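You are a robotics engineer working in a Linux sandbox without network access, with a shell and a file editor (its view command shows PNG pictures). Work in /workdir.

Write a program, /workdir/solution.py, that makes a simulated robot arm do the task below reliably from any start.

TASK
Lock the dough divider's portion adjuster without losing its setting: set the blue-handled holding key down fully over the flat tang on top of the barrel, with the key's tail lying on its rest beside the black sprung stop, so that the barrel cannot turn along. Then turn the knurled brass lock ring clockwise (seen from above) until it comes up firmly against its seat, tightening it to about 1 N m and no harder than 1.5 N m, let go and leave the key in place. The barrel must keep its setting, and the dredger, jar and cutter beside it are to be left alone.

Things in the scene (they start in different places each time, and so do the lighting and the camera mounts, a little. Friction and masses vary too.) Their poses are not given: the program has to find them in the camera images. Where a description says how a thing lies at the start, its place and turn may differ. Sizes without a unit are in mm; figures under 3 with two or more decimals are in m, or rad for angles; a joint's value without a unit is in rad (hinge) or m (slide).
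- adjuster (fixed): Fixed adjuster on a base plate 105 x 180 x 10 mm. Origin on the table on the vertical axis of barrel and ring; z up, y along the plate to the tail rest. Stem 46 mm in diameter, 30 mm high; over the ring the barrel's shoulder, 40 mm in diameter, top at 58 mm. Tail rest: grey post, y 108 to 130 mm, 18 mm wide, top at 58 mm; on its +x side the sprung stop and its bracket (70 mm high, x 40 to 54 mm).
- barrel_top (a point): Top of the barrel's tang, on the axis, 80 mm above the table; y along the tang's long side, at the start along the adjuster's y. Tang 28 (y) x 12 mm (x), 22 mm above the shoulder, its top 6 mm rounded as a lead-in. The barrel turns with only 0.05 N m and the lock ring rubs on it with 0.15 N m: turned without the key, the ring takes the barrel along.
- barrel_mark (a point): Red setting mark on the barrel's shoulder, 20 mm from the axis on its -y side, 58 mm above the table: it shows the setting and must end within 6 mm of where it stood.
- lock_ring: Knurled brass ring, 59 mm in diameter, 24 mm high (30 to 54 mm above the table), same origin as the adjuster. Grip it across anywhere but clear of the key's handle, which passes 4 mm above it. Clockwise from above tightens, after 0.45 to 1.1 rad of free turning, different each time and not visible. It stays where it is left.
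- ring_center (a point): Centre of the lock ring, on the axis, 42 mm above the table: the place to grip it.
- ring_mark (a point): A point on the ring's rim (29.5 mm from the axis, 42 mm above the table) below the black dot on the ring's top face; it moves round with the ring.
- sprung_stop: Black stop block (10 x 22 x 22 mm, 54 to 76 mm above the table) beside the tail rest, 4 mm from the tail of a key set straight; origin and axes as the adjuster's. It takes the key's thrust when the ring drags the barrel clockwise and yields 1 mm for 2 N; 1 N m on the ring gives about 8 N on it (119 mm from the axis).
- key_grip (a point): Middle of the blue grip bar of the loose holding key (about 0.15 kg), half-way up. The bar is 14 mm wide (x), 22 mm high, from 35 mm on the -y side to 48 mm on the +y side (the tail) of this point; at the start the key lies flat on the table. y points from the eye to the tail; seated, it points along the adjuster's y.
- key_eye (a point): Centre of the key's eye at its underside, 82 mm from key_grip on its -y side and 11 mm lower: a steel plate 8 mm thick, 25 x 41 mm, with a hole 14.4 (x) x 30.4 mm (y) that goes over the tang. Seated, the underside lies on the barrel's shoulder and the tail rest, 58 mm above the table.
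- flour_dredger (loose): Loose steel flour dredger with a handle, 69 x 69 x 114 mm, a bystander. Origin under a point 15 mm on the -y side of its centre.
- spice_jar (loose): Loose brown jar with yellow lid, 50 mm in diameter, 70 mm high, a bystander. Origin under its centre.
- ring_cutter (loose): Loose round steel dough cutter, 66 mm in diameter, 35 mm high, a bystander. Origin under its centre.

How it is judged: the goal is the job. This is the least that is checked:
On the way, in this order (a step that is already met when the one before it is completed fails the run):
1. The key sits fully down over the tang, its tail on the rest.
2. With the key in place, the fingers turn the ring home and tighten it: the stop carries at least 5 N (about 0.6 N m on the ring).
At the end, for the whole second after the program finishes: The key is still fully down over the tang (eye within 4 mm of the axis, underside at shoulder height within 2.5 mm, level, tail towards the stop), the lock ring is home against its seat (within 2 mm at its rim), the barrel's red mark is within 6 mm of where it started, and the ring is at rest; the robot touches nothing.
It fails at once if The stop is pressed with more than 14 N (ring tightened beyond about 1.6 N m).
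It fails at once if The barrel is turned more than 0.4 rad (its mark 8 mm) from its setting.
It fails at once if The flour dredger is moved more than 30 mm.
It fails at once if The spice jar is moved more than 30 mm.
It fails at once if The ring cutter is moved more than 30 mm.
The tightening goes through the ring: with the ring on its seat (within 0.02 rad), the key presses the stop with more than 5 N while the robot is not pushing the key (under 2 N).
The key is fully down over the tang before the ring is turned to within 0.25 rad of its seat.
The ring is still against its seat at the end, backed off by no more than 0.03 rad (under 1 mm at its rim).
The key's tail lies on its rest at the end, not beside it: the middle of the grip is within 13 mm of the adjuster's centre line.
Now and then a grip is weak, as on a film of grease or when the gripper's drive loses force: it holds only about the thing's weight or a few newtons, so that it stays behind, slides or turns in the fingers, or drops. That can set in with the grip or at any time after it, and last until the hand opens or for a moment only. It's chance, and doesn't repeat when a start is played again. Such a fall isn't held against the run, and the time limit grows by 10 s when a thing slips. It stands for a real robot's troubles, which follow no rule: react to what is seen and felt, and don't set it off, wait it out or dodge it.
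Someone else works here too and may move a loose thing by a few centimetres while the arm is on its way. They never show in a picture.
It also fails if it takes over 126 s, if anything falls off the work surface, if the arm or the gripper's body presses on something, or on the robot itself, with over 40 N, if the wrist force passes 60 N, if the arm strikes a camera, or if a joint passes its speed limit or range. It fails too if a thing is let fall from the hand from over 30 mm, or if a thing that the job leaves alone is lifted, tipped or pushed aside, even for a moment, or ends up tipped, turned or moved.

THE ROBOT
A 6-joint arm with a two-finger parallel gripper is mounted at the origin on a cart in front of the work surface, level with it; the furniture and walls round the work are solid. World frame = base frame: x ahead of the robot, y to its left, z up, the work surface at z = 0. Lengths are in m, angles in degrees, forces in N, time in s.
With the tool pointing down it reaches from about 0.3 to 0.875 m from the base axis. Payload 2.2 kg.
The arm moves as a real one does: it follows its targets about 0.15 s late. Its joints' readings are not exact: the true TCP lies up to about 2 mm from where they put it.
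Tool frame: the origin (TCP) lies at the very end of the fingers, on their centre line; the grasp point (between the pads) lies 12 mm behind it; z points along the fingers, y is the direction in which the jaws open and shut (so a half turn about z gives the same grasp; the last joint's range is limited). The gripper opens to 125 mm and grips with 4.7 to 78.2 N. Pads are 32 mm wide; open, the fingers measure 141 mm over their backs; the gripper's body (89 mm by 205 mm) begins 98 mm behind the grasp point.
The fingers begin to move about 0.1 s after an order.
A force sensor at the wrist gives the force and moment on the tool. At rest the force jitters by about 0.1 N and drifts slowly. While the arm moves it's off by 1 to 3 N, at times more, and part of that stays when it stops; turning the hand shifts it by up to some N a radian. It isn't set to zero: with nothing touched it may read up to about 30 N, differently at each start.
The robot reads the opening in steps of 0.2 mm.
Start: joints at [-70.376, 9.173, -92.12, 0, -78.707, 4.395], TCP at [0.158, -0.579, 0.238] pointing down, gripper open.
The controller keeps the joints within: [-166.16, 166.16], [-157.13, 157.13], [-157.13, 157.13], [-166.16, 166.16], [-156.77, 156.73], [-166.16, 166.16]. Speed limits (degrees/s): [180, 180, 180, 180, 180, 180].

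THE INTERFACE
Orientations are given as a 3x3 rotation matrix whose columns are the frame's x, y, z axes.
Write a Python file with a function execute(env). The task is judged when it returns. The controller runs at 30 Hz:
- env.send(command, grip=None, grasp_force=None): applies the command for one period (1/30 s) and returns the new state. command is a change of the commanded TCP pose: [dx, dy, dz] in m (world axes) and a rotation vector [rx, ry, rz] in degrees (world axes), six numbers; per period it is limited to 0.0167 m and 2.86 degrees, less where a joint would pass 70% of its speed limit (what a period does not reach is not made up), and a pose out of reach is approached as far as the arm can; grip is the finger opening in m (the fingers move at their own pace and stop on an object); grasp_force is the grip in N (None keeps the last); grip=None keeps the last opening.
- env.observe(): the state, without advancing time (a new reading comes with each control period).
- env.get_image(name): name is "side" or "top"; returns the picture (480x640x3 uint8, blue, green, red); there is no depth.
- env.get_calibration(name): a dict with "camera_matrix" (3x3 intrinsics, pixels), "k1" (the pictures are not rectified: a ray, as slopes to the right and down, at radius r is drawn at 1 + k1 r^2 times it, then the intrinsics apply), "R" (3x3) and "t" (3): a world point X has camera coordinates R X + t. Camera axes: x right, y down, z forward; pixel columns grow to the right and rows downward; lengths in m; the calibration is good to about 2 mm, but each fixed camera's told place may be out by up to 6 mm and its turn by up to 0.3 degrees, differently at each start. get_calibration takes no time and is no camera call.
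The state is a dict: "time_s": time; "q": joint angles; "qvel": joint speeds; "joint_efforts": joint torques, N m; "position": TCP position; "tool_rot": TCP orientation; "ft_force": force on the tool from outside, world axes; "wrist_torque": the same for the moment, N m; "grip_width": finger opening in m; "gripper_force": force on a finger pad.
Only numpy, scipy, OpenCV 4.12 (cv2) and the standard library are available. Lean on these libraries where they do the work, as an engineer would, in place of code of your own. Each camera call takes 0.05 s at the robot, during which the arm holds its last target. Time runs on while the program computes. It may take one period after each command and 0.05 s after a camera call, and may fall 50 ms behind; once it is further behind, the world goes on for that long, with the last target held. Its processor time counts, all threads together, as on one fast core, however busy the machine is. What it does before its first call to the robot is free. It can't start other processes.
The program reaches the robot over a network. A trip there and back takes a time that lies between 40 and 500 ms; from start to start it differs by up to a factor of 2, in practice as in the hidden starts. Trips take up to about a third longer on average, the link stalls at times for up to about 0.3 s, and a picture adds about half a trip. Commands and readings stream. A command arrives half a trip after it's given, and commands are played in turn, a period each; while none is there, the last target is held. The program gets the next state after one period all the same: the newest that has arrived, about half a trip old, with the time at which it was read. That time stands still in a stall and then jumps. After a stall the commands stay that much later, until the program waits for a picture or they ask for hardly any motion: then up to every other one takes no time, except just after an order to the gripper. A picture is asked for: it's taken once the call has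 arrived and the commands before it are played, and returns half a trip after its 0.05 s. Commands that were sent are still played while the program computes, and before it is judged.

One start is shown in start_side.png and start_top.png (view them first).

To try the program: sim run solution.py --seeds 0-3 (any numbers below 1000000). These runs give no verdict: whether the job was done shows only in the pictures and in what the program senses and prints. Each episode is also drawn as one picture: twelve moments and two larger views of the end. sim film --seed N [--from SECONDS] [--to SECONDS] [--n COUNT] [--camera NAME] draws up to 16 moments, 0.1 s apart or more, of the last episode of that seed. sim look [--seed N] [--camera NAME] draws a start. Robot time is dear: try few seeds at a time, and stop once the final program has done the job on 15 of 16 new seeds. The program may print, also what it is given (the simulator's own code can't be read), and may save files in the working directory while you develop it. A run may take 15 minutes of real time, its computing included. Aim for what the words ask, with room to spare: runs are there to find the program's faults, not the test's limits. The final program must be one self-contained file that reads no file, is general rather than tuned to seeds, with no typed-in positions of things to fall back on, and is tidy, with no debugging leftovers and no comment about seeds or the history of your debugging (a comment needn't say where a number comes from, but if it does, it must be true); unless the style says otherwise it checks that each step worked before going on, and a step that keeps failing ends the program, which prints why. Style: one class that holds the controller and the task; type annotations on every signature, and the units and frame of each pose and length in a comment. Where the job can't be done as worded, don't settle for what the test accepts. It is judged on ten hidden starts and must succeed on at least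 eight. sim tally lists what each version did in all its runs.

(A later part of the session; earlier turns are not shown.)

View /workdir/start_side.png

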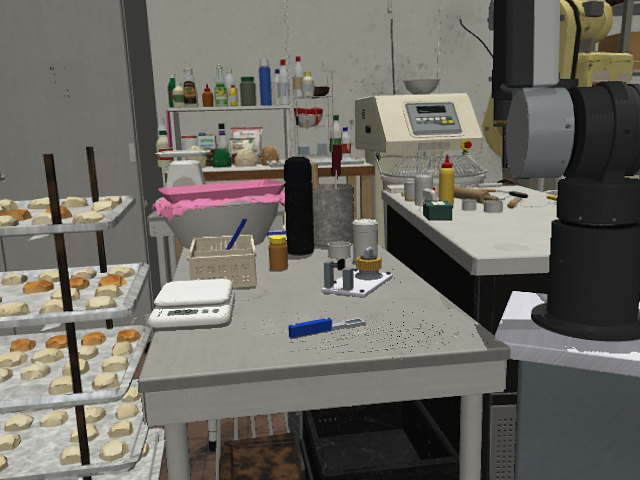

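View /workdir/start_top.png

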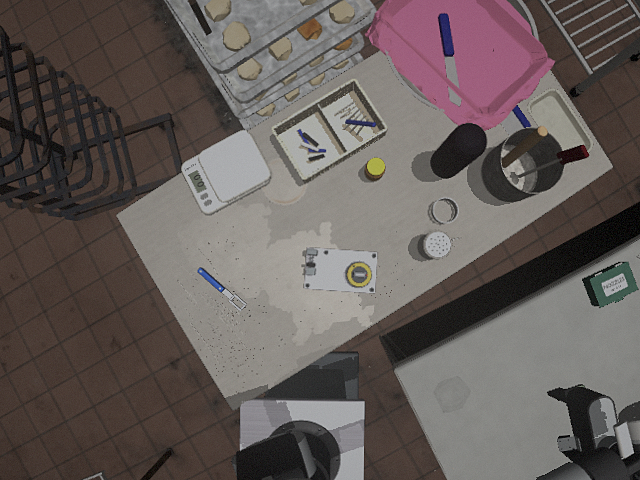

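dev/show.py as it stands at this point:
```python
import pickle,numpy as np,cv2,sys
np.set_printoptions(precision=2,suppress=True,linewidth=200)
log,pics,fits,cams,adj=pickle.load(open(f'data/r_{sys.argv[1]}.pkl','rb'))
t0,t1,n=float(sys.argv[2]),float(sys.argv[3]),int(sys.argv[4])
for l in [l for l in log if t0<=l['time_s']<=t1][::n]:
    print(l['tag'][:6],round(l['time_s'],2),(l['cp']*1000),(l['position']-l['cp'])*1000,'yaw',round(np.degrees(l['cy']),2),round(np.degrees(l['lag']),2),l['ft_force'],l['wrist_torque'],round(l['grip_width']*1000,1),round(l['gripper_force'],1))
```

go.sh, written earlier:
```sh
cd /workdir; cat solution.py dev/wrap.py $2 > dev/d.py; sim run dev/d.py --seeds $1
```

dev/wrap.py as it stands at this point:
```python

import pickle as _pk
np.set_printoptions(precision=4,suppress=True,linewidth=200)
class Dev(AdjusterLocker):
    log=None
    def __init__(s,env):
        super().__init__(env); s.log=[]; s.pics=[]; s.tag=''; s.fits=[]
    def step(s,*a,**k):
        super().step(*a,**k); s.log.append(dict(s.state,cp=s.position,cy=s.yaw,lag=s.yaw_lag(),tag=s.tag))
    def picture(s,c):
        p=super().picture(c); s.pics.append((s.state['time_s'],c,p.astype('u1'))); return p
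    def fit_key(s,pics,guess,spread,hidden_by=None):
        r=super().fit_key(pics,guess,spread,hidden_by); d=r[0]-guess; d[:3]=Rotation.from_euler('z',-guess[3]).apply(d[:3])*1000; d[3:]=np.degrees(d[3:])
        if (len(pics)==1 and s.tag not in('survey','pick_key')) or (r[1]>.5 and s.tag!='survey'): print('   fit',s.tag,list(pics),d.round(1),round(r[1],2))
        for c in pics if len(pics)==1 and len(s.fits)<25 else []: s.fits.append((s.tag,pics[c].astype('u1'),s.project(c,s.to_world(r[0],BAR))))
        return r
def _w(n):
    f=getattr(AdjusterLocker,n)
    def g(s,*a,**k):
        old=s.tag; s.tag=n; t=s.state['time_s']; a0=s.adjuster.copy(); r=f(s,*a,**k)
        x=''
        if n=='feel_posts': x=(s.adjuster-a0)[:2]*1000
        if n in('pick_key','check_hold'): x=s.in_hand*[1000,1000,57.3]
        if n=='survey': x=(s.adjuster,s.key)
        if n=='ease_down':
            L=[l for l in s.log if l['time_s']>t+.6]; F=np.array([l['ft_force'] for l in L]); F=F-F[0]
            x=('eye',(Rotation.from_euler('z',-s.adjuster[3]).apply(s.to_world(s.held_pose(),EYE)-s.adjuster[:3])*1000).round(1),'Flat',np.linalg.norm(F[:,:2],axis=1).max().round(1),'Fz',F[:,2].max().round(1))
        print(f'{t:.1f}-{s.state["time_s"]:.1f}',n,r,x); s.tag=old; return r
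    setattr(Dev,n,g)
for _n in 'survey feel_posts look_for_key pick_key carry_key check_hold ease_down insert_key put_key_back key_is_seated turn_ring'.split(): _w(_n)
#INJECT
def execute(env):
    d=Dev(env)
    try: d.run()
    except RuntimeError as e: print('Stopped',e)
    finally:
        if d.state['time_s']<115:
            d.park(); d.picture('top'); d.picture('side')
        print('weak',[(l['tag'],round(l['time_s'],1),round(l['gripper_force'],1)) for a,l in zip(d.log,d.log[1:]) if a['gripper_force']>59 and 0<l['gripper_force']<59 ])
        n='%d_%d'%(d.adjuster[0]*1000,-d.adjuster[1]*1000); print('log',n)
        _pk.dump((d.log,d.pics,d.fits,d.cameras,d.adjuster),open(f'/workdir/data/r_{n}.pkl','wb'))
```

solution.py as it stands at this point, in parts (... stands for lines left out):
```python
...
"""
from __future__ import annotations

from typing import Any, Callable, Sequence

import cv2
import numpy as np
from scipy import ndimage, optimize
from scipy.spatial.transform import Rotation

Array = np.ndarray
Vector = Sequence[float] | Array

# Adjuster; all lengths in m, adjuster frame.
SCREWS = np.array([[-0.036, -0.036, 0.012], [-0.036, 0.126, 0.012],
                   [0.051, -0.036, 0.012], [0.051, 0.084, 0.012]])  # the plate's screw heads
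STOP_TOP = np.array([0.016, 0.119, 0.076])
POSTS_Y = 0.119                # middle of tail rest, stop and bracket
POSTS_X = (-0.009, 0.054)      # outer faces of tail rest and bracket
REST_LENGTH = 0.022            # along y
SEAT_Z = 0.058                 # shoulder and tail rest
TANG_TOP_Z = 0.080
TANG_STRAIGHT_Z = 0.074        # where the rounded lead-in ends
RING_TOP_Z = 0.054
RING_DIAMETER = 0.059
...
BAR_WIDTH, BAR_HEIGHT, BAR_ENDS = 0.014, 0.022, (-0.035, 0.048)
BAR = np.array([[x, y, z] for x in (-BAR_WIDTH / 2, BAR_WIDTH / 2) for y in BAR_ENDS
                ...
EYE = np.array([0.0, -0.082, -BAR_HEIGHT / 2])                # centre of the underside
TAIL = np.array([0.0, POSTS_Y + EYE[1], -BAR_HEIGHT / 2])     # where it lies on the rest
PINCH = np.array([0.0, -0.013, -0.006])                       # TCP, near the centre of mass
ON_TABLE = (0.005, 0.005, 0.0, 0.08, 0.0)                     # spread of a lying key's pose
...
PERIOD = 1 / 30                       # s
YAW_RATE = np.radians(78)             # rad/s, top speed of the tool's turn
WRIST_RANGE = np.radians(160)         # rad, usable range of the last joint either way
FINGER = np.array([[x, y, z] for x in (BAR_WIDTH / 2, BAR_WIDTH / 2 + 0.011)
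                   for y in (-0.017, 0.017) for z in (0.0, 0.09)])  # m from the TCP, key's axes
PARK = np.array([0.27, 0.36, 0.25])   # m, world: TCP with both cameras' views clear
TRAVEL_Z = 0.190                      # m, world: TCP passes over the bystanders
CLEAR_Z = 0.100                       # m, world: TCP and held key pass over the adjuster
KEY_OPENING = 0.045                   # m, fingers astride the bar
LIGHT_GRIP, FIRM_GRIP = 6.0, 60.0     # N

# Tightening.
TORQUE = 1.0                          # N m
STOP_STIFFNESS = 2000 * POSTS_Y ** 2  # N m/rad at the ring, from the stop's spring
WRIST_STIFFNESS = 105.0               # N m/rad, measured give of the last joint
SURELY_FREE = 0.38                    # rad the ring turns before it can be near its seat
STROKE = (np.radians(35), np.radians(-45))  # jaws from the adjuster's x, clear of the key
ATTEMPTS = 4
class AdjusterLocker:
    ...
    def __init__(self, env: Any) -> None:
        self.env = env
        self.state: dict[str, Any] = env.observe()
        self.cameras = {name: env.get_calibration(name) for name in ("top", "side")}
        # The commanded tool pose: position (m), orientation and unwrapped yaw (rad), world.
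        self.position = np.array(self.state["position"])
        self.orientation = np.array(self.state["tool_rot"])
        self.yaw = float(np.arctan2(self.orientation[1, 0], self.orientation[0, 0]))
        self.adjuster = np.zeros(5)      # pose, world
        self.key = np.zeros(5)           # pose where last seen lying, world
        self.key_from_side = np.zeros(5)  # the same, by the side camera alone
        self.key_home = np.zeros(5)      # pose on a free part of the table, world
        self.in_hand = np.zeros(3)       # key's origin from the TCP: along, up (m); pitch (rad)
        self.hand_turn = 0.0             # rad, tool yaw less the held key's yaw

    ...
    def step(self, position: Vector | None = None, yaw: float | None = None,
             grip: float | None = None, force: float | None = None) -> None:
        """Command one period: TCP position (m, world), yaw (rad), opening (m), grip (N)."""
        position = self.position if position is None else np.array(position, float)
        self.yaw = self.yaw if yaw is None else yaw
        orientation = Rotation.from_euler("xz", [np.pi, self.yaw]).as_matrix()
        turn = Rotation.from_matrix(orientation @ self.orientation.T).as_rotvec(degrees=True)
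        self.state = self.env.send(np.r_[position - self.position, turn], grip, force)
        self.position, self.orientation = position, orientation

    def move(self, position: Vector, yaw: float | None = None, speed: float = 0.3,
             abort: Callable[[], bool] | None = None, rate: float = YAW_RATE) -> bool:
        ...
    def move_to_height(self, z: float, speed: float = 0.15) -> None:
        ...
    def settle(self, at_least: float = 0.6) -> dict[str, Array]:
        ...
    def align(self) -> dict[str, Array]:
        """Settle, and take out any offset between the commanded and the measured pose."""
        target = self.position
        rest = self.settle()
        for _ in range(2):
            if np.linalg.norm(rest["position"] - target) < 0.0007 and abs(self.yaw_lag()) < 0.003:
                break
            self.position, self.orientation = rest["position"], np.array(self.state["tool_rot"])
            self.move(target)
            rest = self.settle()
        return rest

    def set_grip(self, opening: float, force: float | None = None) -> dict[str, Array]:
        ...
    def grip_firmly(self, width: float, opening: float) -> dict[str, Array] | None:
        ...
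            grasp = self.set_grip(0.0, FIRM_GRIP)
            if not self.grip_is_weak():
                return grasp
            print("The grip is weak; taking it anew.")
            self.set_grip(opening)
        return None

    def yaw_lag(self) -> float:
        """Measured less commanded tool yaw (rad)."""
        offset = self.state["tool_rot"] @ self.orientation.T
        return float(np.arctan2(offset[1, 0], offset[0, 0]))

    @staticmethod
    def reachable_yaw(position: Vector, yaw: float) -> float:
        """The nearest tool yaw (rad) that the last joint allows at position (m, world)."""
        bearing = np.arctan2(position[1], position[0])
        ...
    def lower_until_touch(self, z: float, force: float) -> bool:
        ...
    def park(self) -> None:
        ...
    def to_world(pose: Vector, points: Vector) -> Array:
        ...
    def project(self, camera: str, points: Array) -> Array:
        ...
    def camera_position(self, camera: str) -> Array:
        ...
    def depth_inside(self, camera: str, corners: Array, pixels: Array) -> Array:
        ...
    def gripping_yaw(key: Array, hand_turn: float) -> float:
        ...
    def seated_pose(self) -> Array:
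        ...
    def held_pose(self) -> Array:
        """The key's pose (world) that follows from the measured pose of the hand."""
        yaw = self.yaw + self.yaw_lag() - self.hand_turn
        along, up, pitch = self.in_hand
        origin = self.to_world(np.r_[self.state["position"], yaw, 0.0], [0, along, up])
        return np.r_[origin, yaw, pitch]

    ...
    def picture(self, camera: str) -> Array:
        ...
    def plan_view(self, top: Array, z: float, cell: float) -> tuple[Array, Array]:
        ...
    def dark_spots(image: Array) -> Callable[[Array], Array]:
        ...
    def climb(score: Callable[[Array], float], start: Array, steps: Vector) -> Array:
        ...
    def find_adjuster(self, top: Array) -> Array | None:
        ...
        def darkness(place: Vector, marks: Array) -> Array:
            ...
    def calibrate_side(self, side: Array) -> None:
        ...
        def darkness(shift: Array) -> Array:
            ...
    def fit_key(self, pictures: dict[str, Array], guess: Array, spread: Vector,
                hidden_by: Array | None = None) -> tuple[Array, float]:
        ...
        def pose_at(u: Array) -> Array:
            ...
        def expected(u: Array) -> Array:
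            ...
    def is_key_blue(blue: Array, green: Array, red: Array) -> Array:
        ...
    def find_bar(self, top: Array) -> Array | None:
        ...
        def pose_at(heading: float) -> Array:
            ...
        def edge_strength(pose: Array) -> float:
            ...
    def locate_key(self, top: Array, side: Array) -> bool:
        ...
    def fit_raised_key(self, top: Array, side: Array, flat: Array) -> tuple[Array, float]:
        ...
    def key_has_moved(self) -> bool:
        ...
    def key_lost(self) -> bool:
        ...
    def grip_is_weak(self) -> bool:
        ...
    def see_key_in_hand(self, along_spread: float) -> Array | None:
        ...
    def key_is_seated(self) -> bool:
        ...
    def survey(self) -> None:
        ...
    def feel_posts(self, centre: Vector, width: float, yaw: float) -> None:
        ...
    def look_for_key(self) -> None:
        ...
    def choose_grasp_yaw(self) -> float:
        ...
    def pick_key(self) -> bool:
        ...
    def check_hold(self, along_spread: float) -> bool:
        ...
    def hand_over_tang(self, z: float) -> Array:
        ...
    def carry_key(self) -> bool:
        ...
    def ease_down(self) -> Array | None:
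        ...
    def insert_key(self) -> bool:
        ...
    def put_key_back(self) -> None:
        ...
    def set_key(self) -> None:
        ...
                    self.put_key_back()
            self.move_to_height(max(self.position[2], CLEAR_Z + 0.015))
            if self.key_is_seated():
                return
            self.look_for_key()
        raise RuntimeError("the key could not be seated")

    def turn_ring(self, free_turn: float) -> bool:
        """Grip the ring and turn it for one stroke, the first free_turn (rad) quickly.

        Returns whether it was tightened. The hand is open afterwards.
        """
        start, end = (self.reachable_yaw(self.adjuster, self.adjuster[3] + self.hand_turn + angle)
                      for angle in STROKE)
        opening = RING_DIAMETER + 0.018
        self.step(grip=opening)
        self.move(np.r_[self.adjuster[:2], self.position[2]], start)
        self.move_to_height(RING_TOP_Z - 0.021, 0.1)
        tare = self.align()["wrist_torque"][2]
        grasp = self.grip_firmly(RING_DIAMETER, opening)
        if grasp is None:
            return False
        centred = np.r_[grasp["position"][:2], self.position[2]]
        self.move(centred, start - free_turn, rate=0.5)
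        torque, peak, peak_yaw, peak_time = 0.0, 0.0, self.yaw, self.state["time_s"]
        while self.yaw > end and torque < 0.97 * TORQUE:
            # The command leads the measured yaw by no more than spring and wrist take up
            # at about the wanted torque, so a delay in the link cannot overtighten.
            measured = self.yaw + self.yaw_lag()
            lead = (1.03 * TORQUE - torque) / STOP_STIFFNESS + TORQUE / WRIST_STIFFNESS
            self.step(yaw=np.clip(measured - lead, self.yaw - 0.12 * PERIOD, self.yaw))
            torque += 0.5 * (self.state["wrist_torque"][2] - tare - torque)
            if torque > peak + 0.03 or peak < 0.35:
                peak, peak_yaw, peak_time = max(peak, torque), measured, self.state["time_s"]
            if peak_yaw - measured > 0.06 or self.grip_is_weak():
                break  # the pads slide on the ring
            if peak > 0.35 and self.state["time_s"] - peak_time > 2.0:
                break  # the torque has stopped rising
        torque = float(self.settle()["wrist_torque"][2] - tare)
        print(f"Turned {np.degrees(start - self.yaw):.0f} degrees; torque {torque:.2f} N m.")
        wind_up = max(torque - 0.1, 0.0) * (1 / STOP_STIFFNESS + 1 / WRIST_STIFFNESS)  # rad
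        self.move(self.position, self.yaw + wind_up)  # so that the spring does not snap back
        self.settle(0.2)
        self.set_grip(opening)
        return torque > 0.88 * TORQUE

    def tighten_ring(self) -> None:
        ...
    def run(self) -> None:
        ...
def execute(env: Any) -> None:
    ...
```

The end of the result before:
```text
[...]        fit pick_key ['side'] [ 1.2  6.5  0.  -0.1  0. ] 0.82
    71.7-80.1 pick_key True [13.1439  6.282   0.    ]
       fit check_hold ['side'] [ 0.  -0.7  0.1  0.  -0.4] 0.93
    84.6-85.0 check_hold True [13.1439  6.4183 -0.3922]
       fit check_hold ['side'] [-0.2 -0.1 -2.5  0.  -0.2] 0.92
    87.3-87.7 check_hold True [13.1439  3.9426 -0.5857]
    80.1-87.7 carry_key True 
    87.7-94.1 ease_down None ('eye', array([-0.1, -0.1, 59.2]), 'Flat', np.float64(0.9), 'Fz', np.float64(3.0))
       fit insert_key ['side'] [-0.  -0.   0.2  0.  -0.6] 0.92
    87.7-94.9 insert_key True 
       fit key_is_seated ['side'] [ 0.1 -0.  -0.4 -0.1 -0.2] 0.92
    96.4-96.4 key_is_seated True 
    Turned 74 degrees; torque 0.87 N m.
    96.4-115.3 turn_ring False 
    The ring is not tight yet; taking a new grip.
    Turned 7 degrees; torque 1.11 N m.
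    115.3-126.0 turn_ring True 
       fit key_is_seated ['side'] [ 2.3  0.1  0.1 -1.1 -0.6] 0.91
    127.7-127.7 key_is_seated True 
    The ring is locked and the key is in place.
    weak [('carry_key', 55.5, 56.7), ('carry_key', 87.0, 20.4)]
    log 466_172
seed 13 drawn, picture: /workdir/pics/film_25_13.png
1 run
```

```bash
cd /workdir; python3 dev/show.py 466_172 98.5 102 12 | cut -c8-; python3 dev/show.py 466_172 109 126 8 | cut -c8-
```

```text
98.5 [ 466.48 -172.51   43.31] [-0.2   0.11 29.69] yaw 116.7 0.0 [ 3.19 16.94  4.31] [-0.06 -0.06  0.31] 77.0 0.0
98.9 [ 466.48 -172.51   33.  ] [-0.4   0.08  7.08] yaw 116.7 -0.01 [ 3.85 16.5   4.81] [-0.07 -0.05  0.3 ] 77.0 0.0
99.3 [ 466.48 -172.51   33.  ] [0.19 0.01 0.19] yaw 116.7 -0.01 [ 3.76 16.21  4.75] [-0.07 -0.05  0.32] 77.0 0.0
99.7 [ 466.48 -172.51   33.  ] [-0.17  0.09 -0.24] yaw 116.7 -0.01 [ 3.67 16.4   4.7 ] [-0.07 -0.05  0.32] 77.0 0.0
100.09 [ 466.48 -172.51   33.  ] [ 0.11  0.21 -0.25] yaw 116.7 -0.03 [ 4.18 17.12  4.65] [ 0.14 -0.18  0.3 ] 58.9 6.0
100.49 [ 466.48 -172.51   33.  ] [ 0.13  0.22 -0.23] yaw 116.7 -0.03 [ 4.3  17.12  4.75] [ 0.15 -0.21  0.3 ] 58.5 60.0
100.9 [ 466.49 -172.48   33.  ] [ 0.13  0.19 -0.24] yaw 113.51 3.16 [ 4.3  17.43  5.19] [ 0.2  -0.27  0.28] 58.5 60.0
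101.3 [ 466.55 -172.37   33.  ] [ 0.09  0.1  -0.26] yaw 102.99 9.34 [ 4.34 18.1   6.09] [ 0.4  -0.33  0.35] 58.5 60.0
101.7 [ 466.6  -172.29   33.  ] [ 0.08  0.02 -0.27] yaw 95.29 6.63 [ 4.29 17.73  6.65] [ 0.45 -0.41  0.35] 58.5 60.0
109.0 [ 466.6  -172.28   33.  ] [ 0.41 -0.16 -0.24] yaw 46.34 2.42 [ 7.05 16.9   3.1 ] [ 0.53 -1.51 -0.07] 58.5 60.0
109.27 [ 466.6  -172.28   33.  ] [ 0.41 -0.18 -0.23] yaw 44.51 2.66 [ 7.   18.03  2.66] [ 0.6  -1.54  0.29] 58.5 60.0
109.53 [ 466.6  -172.28   33.  ] [ 0.39 -0.19 -0.24] yaw 43.72 1.89 [ 6.64 17.64  2.91] [ 0.62 -1.54  0.67] 58.5 60.0
109.8 [ 466.6  -172.28   33.  ] [ 0.39 -0.21 -0.24] yaw 43.19 1.45 [ 6.63 17.54  2.67] [ 0.62 -1.52  0.9 ] 58.5 60.0
110.06 [ 466.6  -172.28   33.  ] [ 0.39 -0.22 -0.22] yaw 42.95 1.18 [ 6.86 17.39  2.61] [ 0.63 -1.51  1.03] 58.5 60.0
110.33 [ 466.6  -172.28   33.  ] [ 0.39 -0.21 -0.23] yaw 42.79 1.05 [ 6.63 17.17  2.82] [ 0.64 -1.53  1.09] 58.5 60.0
110.6 [ 466.6  -172.28   33.  ] [ 0.41 -0.21 -0.22] yaw 42.71 0.95 [ 6.76 17.57  2.54] [ 0.62 -1.5   1.15] 58.5 60.0
110.87 [ 466.6  -172.28   33.  ] [ 0.4  -0.22 -0.22] yaw 42.7 0.9 [ 6.67 17.37  2.78] [ 0.63 -1.52  1.17] 58.5 60.0
111.13 [ 466.6  -172.28   33.  ] [ 0.4  -0.22 -0.23] yaw 42.66 0.9 [ 6.71 17.31  2.68] [ 0.63 -1.52  1.16] 58.5 60.0
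111.4 [ 466.6  -172.28   33.  ] [ 0.38 -0.21 -0.23] yaw 42.66 0.87 [ 6.78 17.25  2.55] [ 0.63 -1.51  1.18] 58.5 60.0
111.67 [ 466.6  -172.28   33.  ] [ 0.37 -0.2  -0.25] yaw 42.66 0.87 [ 6.69 17.45  2.48] [ 0.63 -1.5   1.18] 58.5 60.0
111.93 [ 466.6  -172.28   33.  ] [ 0.41 -0.21 -0.22] yaw 42.66 0.87 [ 6.64 17.41  2.57] [ 0.63 -1.51  1.19] 58.5 60.0
112.2 [ 466.6  -172.28   33.  ] [ 0.39 -0.2  -0.24] yaw 42.65 0.88 [ 6.69 17.39  2.52] [ 0.63 -1.51  1.18] 58.5 60.0
112.47 [ 466.6  -172.28   33.  ] [ 0.36 -0.18 -0.25] yaw 42.65 0.87 [ 6.87 17.25  2.58] [ 0.63 -1.52  1.18] 58.5 60.0
112.73 [ 466.6  -172.28   33.  ] [ 0.38 -0.21 -0.24] yaw 42.65 0.87 [ 6.83 17.57  2.67] [ 0.63 -1.52  1.18] 58.5 60.0
113.0 [ 466.6  -172.28   33.  ] [ 0.38 -0.22 -0.23] yaw 42.65 0.87 [ 6.83 17.33  2.73] [ 0.63 -1.51  1.19] 58.5 60.0
113.27 [ 466.6  -172.28   33.  ] [ 0.41 -0.21 -0.22] yaw 42.65 0.87 [ 6.81 17.54  2.72] [ 0.63 -1.51  1.19] 58.5 60.0
113.53 [ 466.6  -172.28   33.  ] [ 0.39 -0.2  -0.22] yaw 43.15 0.38 [ 6.79 17.49  2.48] [ 0.64 -1.52  1.18] 58.5 60.0
113.8 [ 466.6  -172.28   33.  ] [ 0.41 -0.21 -0.22] yaw 44.64 -1.08 [ 6.66 17.3   2.74] [ 0.61 -1.51  1.01] 58.5 60.0
114.07 [ 466.6  -172.28   33.  ] [ 0.4  -0.23 -0.23] yaw 44.64 0.09 [ 6.97 17.16  2.85] [ 0.58 -1.49  0.63] 58.5 60.0
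114.33 [ 466.6  -172.28   33.  ] [ 0.39 -0.22 -0.23] yaw 44.64 0.39 [ 6.93 16.96  2.6 ] [ 0.56 -1.5   0.57] 58.5 60.0
114.6 [ 466.6  -172.28   33.  ] [ 0.07 -0.27 -0.21] yaw 44.64 0.01 [ 7.85 15.84  3.23] [ 0.08 -0.58 -0.22] 59.5 0.0
114.87 [ 466.6  -172.28   33.  ] [-3.25  0.14 -1.22] yaw 44.64 0.0 [ 1.55 14.33  4.84] [ 0.02  0.13 -0.24] 76.8 0.0
115.13 [ 466.6  -172.28   33.  ] [-2.05  0.24 -1.24] yaw 44.64 -0.02 [ 1.95 13.63  4.66] [-0.03  0.09 -0.25] 77.0 0.0
115.4 [ 466.6  -172.28   33.  ] [-1.72  0.27 -1.26] yaw 45.01 -0.39 [ 2.05 13.61  4.62] [-0.03  0.09 -0.24] 77.0 0.0
115.67 [ 466.58 -172.31   33.  ] [-1.65  0.33 -1.28] yaw 53.44 -8.7 [ 1.76 13.59  4.6 ] [-0.04  0.1  -0.25] 77.0 0.0
115.92 [ 466.55 -172.37   33.  ] [-1.56  0.39 -1.24] yaw 70.52 -20.73 [ 2.09 13.12  4.04] [-0.05  0.09 -0.21] 77.0 0.0
116.2 [ 466.52 -172.43   33.  ] [-1.6   0.51 -1.29] yaw 90.82 -26.27 [ 3.1  13.96  4.25] [-0.07  0.07 -0.11] 77.0 0.0
116.46 [ 466.49 -172.49   33.  ] [-1.53  0.57 -1.27] yaw 107.9 -24.43 [ 4.69 13.82  4.31] [-0.08  0.02  0.05] 77.0 0.0
116.73 [ 466.48 -172.51   33.  ] [-1.53  0.64 -1.3 ] yaw 116.33 -13.77 [ 2.55 15.    3.99] [-0.08 -0.02  0.21] 77.0 0.0
117.0 [ 466.48 -172.51   33.  ] [-1.49  0.66 -1.28] yaw 116.7 -2.64 [ 3.88 16.25  4.38] [-0.07 -0.05  0.3 ] 77.0 0.0
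117.27 [ 466.48 -172.51   33.  ] [-1.36  0.65 -1.28] yaw 116.7 -0.15 [ 3.76 16.24  4.47] [-0.06 -0.05  0.31] 77.0 0.0
117.53 [ 466.48 -172.51   33.  ] [-0.68  0.48 -0.85] yaw 116.7 0.02 [ 3.8  16.35  4.67] [-0.06 -0.07  0.33] 77.0 0.0
117.8 [ 466.48 -172.51   33.  ] [-0.4   0.15 -0.55] yaw 116.7 -0.0 [ 3.66 16.46  4.5 ] [-0.07 -0.06  0.3 ] 77.0 0.0
118.07 [ 466.31 -172.42   32.76] [-0.09 -0.03 -0.08] yaw 116.7 -0.01 [ 3.89 16.23  4.73] [-0.08 -0.05  0.32] 77.0 0.0
118.33 [ 466.48 -172.51   33.  ] [ 0.19 -0.06 -0.05] yaw 116.7 -0.0 [ 3.78 16.26  4.56] [-0.05 -0.05  0.32] 77.0 0.0
118.59 [ 466.48 -172.51   33.  ] [ 0.9  -0.24  0.42] yaw 116.7 0.01 [ 3.77 16.14  4.67] [-0.07 -0.05  0.31] 77.0 0.0
118.87 [ 466.99 -172.75   33.42] [-0.13 -0.05  0.01] yaw 116.7 -0.01 [ 3.62 16.43  4.7 ] [-0.06 -0.04  0.32] 77.0 0.0
119.13 [ 466.55 -172.55   33.06] [ 0.15 -0.23  0.38] yaw 116.7 -0.01 [ 3.76 16.23  4.53] [-0.07 -0.04  0.32] 77.0 0.0
119.4 [ 466.48 -172.51   33.  ] [ 0.37 -0.3   0.64] yaw 116.7 -0.01 [ 3.68 16.22  4.54] [-0.07 -0.04  0.32] 77.0 0.0
119.67 [ 466.48 -172.51   33.  ] [ 0.33 -0.29  0.55] yaw 116.7 -0.01 [ 3.49 16.66  4.72] [-0.06 -0.05  0.32] 77.0 0.0
119.93 [ 466.48 -172.51   33.  ] [ 0.1  -0.22  0.35] yaw 116.7 -0.0 [ 3.77 16.54  4.6 ] [-0.07 -0.04  0.32] 77.0 0.0
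120.2 [ 466.48 -172.51   33.  ] [-0.46 -0.07 -0.02] yaw 116.7 -0.01 [ 3.93 16.3   4.6 ] [-0.07 -0.05  0.32] 70.9 0.0
120.47 [ 466.48 -172.51   33.  ] [0.12 0.19 0.02] yaw 116.7 -0.02 [ 5.1  17.22  4.2 ] [ 0.17 -0.32  0.32] 58.9 6.0
120.73 [ 466.48 -172.51   33.  ] [ 0.07  0.18 -0.01] yaw 116.7 -0.02 [ 5.31 17.47  4.66] [ 0.21 -0.35  0.32] 58.9 6.0
121.0 [ 466.48 -172.51   33.  ] [ 0.11  0.19 -0.  ] yaw 116.7 -0.02 [ 5.55 18.2   5.04] [ 0.39 -0.45  0.3 ] 58.5 60.0
121.27 [ 466.55 -172.4    33.  ] [ 0.04  0.06 -0.  ] yaw 116.7 -0.01 [ 5.7  17.93  5.17] [ 0.36 -0.46  0.25] 58.5 60.0
121.53 [ 466.59 -172.33   33.  ] [-0.   -0.   -0.01] yaw 116.01 0.68 [ 5.45 17.62  5.21] [ 0.3  -0.45  0.26] 58.5 60.0
121.8 [ 466.59 -172.33   33.  ] [-0.    0.02 -0.02] yaw 114.17 2.29 [ 5.3  17.76  4.79] [ 0.3  -0.49  0.37] 58.5 60.0
122.07 [ 466.59 -172.33   33.  ] [ 0.02  0.   -0.01] yaw 112.54 2.27 [ 5.17 17.85  6.17] [ 0.34 -0.46  0.39] 58.5 60.0
122.33 [ 466.59 -172.33   33.  ] [ 0.03  0.02 -0.  ] yaw 111.25 1.97 [ 4.83 17.91  6.61] [ 0.41 -0.49  0.61] 58.5 60.0
122.59 [ 466.59 -172.33   33.  ] [ 0.01  0.01 -0.02] yaw 110.45 1.39 [ 5.27 18.08  6.38] [ 0.47 -0.51  0.93] 58.5 60.0
122.87 [ 466.59 -172.33   33.  ] [ 0.    0.03 -0.04] yaw 109.96 0.92 [ 4.75 17.9   6.67] [ 0.51 -0.52  1.17] 58.5 60.0
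123.13 [ 466.59 -172.33   33.  ] [ 0.02  0.04 -0.02] yaw 109.66 0.62 [ 5.4  17.52  6.3 ] [ 0.51 -0.63  1.31] 58.5 60.0
123.4 [ 466.59 -172.33   33.  ] [ 0.02  0.03 -0.02] yaw 109.66 0.22 [ 5.6  17.41  6.25] [ 0.52 -0.74  1.4 ] 58.5 60.0
123.67 [ 466.59 -172.33   33.  ] [ 0.01  0.05 -0.02] yaw 109.66 0.09 [ 5.89 17.65  6.13] [ 0.5  -0.84  1.42] 58.5 60.0
123.93 [ 466.59 -172.33   33.  ] [ 0.    0.04 -0.03] yaw 110.62 -0.9 [ 5.95 16.96  5.84] [ 0.31 -0.88  1.43] 58.5 60.0
124.2 [ 466.59 -172.33   33.  ] [ 0.03  0.03 -0.  ] yaw 112.26 -2.28 [ 5.91 16.36  5.37] [ 0.11 -0.87  1.17] 58.5 60.0
124.47 [ 466.59 -172.33   33.  ] [ 0.01  0.05 -0.01] yaw 112.26 -0.53 [ 6.66 15.85  5.82] [-0.06 -0.9   0.72] 58.5 60.0
124.73 [ 466.59 -172.33   33.  ] [ 0.02  0.04 -0.  ] yaw 112.26 -0.11 [ 6.87 15.67  6.14] [-0.09 -0.95  0.63] 58.5 60.0
124.99 [ 466.59 -172.33   33.  ] [-0.02  0.05 -0.02] yaw 112.26 -0.05 [ 7.65 16.08  5.67] [ 0.02 -1.1   0.61] 58.5 60.0
125.27 [ 466.59 -172.33   33.  ] [-3.72  0.72 -1.2 ] yaw 112.26 -0.14 [ 4.24 15.9   5.14] [-0.08 -0.08  0.29] 76.6 0.0
125.53 [ 466.59 -172.33   33.  ] [-2.76  0.5  -1.43] yaw 112.26 -0.07 [ 3.64 15.89  4.5 ] [-0.07 -0.02  0.29] 77.0 0.0
125.8 [ 466.59 -172.33   33.  ] [-1.07  0.02 -0.63] yaw 112.26 -0.05 [ 3.86 16.01  4.66] [-0.07 -0.04  0.29] 77.0 0.0
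```

```bash
cd /workdir; cat > dev/tq.py <<'E'
import pickle,glob,numpy as np,os
for f in sorted(glob.glob('data/r_*.pkl'),key=os.path.getmtime):
    try: log=pickle.load(open(f,'rb'))[0]
    except Exception: continue
    L=[l for l in log if l['tag']=='turn_ring']; M=np.array([l['wrist_torque'][2] for l in L]); g=np.array([l['grip_width']<.062 and l['grip_width']>.055 and l['gripper_force']>1 for l in L])
    ends=np.flatnonzero(g[:-1]&~g[1:]); st=np.flatnonzero(~g[:-1]&g[1:])
    print(f,[(round(np.convolve(M[a:e],np.ones(4)/4,'valid').max()-M[e+6:e+14].mean(),2),'zero shift',round(M[e+6:e+14].mean()-M[a-10:a-3].mean(),2)) for a,e in zip(st,ends) if e-a>30])
E
python3 dev/tq.py | sed 's/np.float64//g'
python3 - <<'E'
s=open('solution.py').read()
def rep(a,b):
    global s
    assert s.count(a)==1,a
    s=s.replace(a,b)
a=s.index("    def turn_ring"); b=s.index("    def run(")
s=s[:a]+'''    def map_torque_zero(self, start: float, end: float) -> Polynomial:
        """Swing the free hand from yaw end to start (rad) above the ring.

        Returns the wrist's idle torque about z (N m) by tool yaw: it shifts as the hand turns.
        """
        self.move(np.r_[self.adjuster[:2], self.position[2]], end)
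        self.settle(0.3)
        self.readings.clear()
        self.move(self.position, start)
        self.move_to_height(RING_TOP_Z - 0.021, 0.1)
        self.settle()
        yaws, torques = np.array(self.readings).T
        return Polynomial.fit(yaws, torques, 2)

    def turn_until_tight(self, end: float, zero: Polynomial) -> None:
        """Turn the gripped ring until it is tight, the pads slide or the yaw is at end (rad)."""
        torque, peak, peak_yaw, peak_time = 0.0, 0.0, self.yaw, self.state["time_s"]
        while self.yaw > end and torque < 0.97 * TORQUE and not self.grip_is_weak():
            # The command leads the measured yaw by no more than spring and wrist take up
            # at about the wanted torque, so a delay in the link cannot overtighten.
            lead = (1.03 * TORQUE - torque) / STOP_STIFFNESS + TORQUE / WRIST_STIFFNESS
            self.step(yaw=np.clip(self.measured_yaw() - lead, self.yaw - 0.12 * PERIOD, self.yaw))
            yaw, now = self.measured_yaw(), self.state["time_s"]
            torque += 0.5 * (self.state["wrist_torque"][2] - zero(yaw) - torque)
            if torque > peak + 0.03 or peak < 0.35:
                peak, peak_yaw, peak_time = max(peak, torque), yaw, now
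            elif peak_yaw - yaw > 0.06 or now - peak_time > 2.0:
                return  # on the seat, but the torque has stopped rising

    def turn_ring(self, start: float, end: float, free_turn: float, zero: Polynomial) -> float:
        """Grip the ring at yaw start, turn it towards end and let go (rad).

        The first free_turn (rad) is made quickly. Returns the torque reached (N m).
        """
        zero = zero + (self.settle(0.3)["wrist_torque"][2] - zero(start))
        grasp = self.grip_firmly(RING_DIAMETER, RING_OPENING)
        if grasp is None:
            return 0.0
        self.move(np.r_[grasp["position"][:2], self.position[2]], start - free_turn, rate=0.5)
        self.turn_until_tight(end, zero)
        loaded = self.settle(0.5)["wrist_torque"][2]
        wind_up = max(loaded - zero(self.yaw) - 0.15, 0.0) * (1 / STOP_STIFFNESS + 1 / WRIST_STIFFNESS)
        self.move(self.position, self.yaw + wind_up)  # so that the spring does not snap back
        self.settle(0.2)
        return float(loaded - self.set_grip(RING_OPENING)["wrist_torque"][2])

    def tighten_ring(self) -> None:
        """Turn the ring home and tighten it, taking a new grip if the fingers slide."""
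        start, end = (self.reachable_yaw(self.adjuster, self.adjuster[3] + self.hand_turn + angle)
                      for angle in STROKE)
        self.step(grip=RING_OPENING)
        zero = self.map_torque_zero(start, end)
        for attempt in range(ATTEMPTS):
            torque = self.turn_ring(start, end, SURELY_FREE if attempt == 0 else 0.0, zero)
            print(f"Turned the ring {np.degrees(start - self.yaw):.0f} degrees, to {torque:.2f} N m.")
            if torque > 1.5 * TORQUE:
                raise RuntimeError("the ring was tightened too hard")
            if torque > 0.85 * TORQUE:
                return
            self.move(self.position, start)
            self.settle()
        raise RuntimeError("the ring could not be tightened")

'''+s[b:]
rep("from scipy import ndimage","from numpy.polynomial import Polynomial\nfrom scipy import ndimage")
rep("LIGHT_GRIP, FIRM_GRIP =","RING_OPENING = RING_DIAMETER + 0.018  # m, fingers astride the ring\nLIGHT_GRIP, FIRM_GRIP =")
rep("""        self.position, self.orientation = position, orientation
""","""        self.position, self.orientation = position, orientation
        self.readings.append((self.measured_yaw(), self.state["wrist_torque"][2]))
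""")
rep("""        self.adjuster = np.zeros(5) ""","""        self.readings: list[tuple[float, float]] = []  # tool yaw (rad), torque about z (N m)
        self.adjuster = np.zeros(5) """)
rep('''    def yaw_lag(self) -> float:
        """Measured less commanded tool yaw (rad)."""
        offset = self.state["tool_rot"] @ self.orientation.T
        return float(np.arctan2(offset[1, 0], offset[0, 0]))''','''    def measured_yaw(self) -> float:
        """The tool's yaw (rad, world) as last read, unwrapped like the commanded one."""
        offset = self.state["tool_rot"] @ self.orientation.T
        return float(self.yaw + np.arctan2(offset[1, 0], offset[0, 0]))''')
rep("yaw = self.yaw + self.yaw_lag() - self.hand_turn","yaw = self.measured_yaw() - self.hand_turn")
rep("""            if np.linalg.norm(rest["position"] - target) < 0.0007 and abs(self.yaw_lag()) < 0.003:
""","""            if (np.linalg.norm(rest["position"] - target) < 0.0007
                    and abs(self.measured_yaw() - self.yaw) < 0.003):
""")
open('solution.py','w').write(s)
w=open('dev/wrap.py').read().replace("lag=s.yaw_lag()","lag=s.measured_yaw()-s.yaw")
w=w.replace("        if n=='survey'","        if n=='map_torque_zero': R=np.array(s.readings); r_=r; x=('span',np.ptp(r(R[:,0])).round(2),'resid',np.abs(r(R[:,0])-R[:,1]).max().round(3))\n        if n=='survey'").replace("key_is_seated turn_ring'","key_is_seated turn_ring map_torque_zero'")
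open('dev/wrap.py','w').write(w)
E
sh dev/go.sh 13-15 | grep -v "   fit"
```

```text
data/r_582_134.pkl [((0.9), 'zero shift', (-0.02))]
data/r_553_207.pkl [((1.0), 'zero shift', (0.05))]
data/r_499_138.pkl [((1.07), 'zero shift', (-0.04))]
data/r_547_83.pkl [((1.05), 'zero shift', (-0.01))]
data/r_538_204.pkl [((1.03), 'zero shift', (-0.01))]
data/r_437_61.pkl [((1.14), 'zero shift', (-0.14))]
data/r_465_132.pkl [((0.27), 'zero shift', (0.1)), ((1.13), 'zero shift', (0.0))]
data/r_422_132.pkl [((1.14), 'zero shift', (0.07))]
data/r_435_25.pkl [((1.05), 'zero shift', (-0.02))]
data/r_526_134.pkl [((0.89), 'zero shift', (0.18))]
data/r_589_213.pkl [((1.1), 'zero shift', (-0.07))]
data/r_553_98.pkl [((1.12), 'zero shift', (-0.07))]
data/r_466_172.pkl [((1.43), 'zero shift', (-0.55)), ((1.15), 'zero shift', (-0.03))]
seed 13: ran (77.86 s, 0.1 s of it while the program computed)
  peaks (forces smoothed over 0.04 s; joint_speed as a share of its limit): {'wrist_N': 9.74, 'joint_speed': 0.59}; upsets: ['holding_key was moved 32 mm at 5.3 s']
  printed:
    5.7-10.0 feel_posts None [-2.7994  0.4093]
    10.0-15.2 feel_posts None [-0.4467 -3.1265]
    0.0-15.2 survey None (array([ 0.4665, -0.1725,  0.    , -0.1449,  0.    ]), array([0.4729, 0.2035, 0.011 , 3.3801, 0.    ]))
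    The key has moved; looking again.
    17.1-20.0 look_for_key None 
    The grip is weak; taking it anew.
    15.2-32.0 pick_key True [13.1159  6.2624  0.    ]
    36.5-36.9 check_hold True [13.1159  6.3271 -0.4846]
    39.1-39.7 check_hold True [13.1159  6.5547 -0.1667]
    32.0-39.7 carry_key True 
    39.7-46.6 ease_down None ('eye', array([-0. , -0. , 58.6]), 'Flat', np.float64(0.6), 'Fz', np.float64(2.6))
    39.7-47.4 insert_key True 
    48.9-48.9 key_is_seated True 
    49.3-54.4 map_torque_zero -6.1606e-03 + 0.3122·(-1.9173 + 1.4322x) + 0.0151·(-1.9173 + 1.4322x)² ('span', np.float64(0.62), 'resid', np.float64(0.026))
    54.4-69.9 turn_ring 0.9792324139635413 
    Turned the ring 70 degrees, to 0.98 N m.
    71.9-71.9 key_is_seated True 
    The ring is locked and the key is in place.
    weak [('turn_ring', 69.2, 15.6)]
    log 466_172
seed 14: ran (70.29 s, 0.05 s of it while the program computed)
  peaks (forces smoothed over 0.04 s; joint_speed as a share of its limit): {'wrist_N': 14.19, 'joint_speed': 0.44}
  printed:
    7.6-11.7 feel_posts None [1.977  0.4423]
    11.7-17.8 feel_posts None [ 1.5255 -6.7871]
    0.0-17.8 survey None (array([ 0.6168, -0.0454,  0.    ,  0.2206,  0.    ]), array([0.4194, 0.0822, 0.011 , 2.4951, 0.    ]))
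    17.8-25.6 pick_key True [13.28    6.0449  0.    ]
    31.1-31.7 check_hold True [13.28   5.452 -1.051]
    34.1-34.6 check_hold True [13.28    5.3755  0.4167]
    25.6-34.6 carry_key True 
    34.6-41.6 ease_down None ('eye', array([ 0.2,  0.6, 57.1]), 'Flat', np.float64(0.6), 'Fz', np.float64(3.0))
    34.6-42.5 insert_key True 
    44.0-44.0 key_is_seated True 
    44.6-49.8 map_torque_zero 0.0285 - 0.0792·(2.0594 + 1.4329x) - (8.2465e-03)·(2.0594 + 1.4329x)² ('span', np.float64(0.16), 'resid', np.float64(0.016))
    49.8-62.2 turn_ring 1.0351844913416925 
    Turned the ring 49 degrees, to 1.04 N m.
    64.1-64.1 key_is_seated True 
    The ring is locked and the key is in place.
    weak []
    log 616_45
seed 15: ran (69.37 s, 0.05 s of it while the program computed)
  peaks (forces smoothed over 0.04 s; joint_speed as a share of its limit): {'wrist_N': 10.22, 'joint_speed': 0.44}
  printed:
    7.0-11.4 feel_posts None [ 3.3337 -0.9268]
    11.4-17.1 feel_posts None [-0.8955 -3.2632]
    0.0-17.1 survey None (array([ 0.5849, -0.2123,  0.    , -0.2702,  0.    ]), array([0.5337, 0.2061, 0.011 , 0.4141, 0.    ]))
    17.1-25.2 pick_key True [12.5995  6.3406  0.    ]
    28.4-28.9 check_hold True [12.5995  5.9055 -0.5545]
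    31.3-31.8 check_hold True [12.5995  6.989  -1.1403]
    25.2-31.8 carry_key True 
    31.8-39.2 ease_down None ('eye', array([-0. ,  0.2, 60.4]), 'Flat', np.float64(0.8), 'Fz', np.float64(2.9))
    31.8-40.1 insert_key True 
    41.8-41.8 key_is_seated True 
    42.3-47.6 map_torque_zero -0.0305 - 0.0527·(2.7626 + 1.4327x) + 0.0149·(2.7626 + 1.4327x)² ('span', np.float64(0.11), 'resid', np.float64(0.026))
    47.6-60.7 turn_ring 1.0001333261899998 
    Turned the ring 51 degrees, to 1.00 N m.
    62.8-62.8 key_is_seated True 
    The ring is locked and the key is in place.
    weak []
    log 584_212
seed 13 drawn, picture: /workdir/pics/film_28_13.png
seed 14 drawn, picture: /workdir/pics/film_28_14.png
seed 15 drawn, picture: /workdir/pics/film_28_15.png
3 run
```

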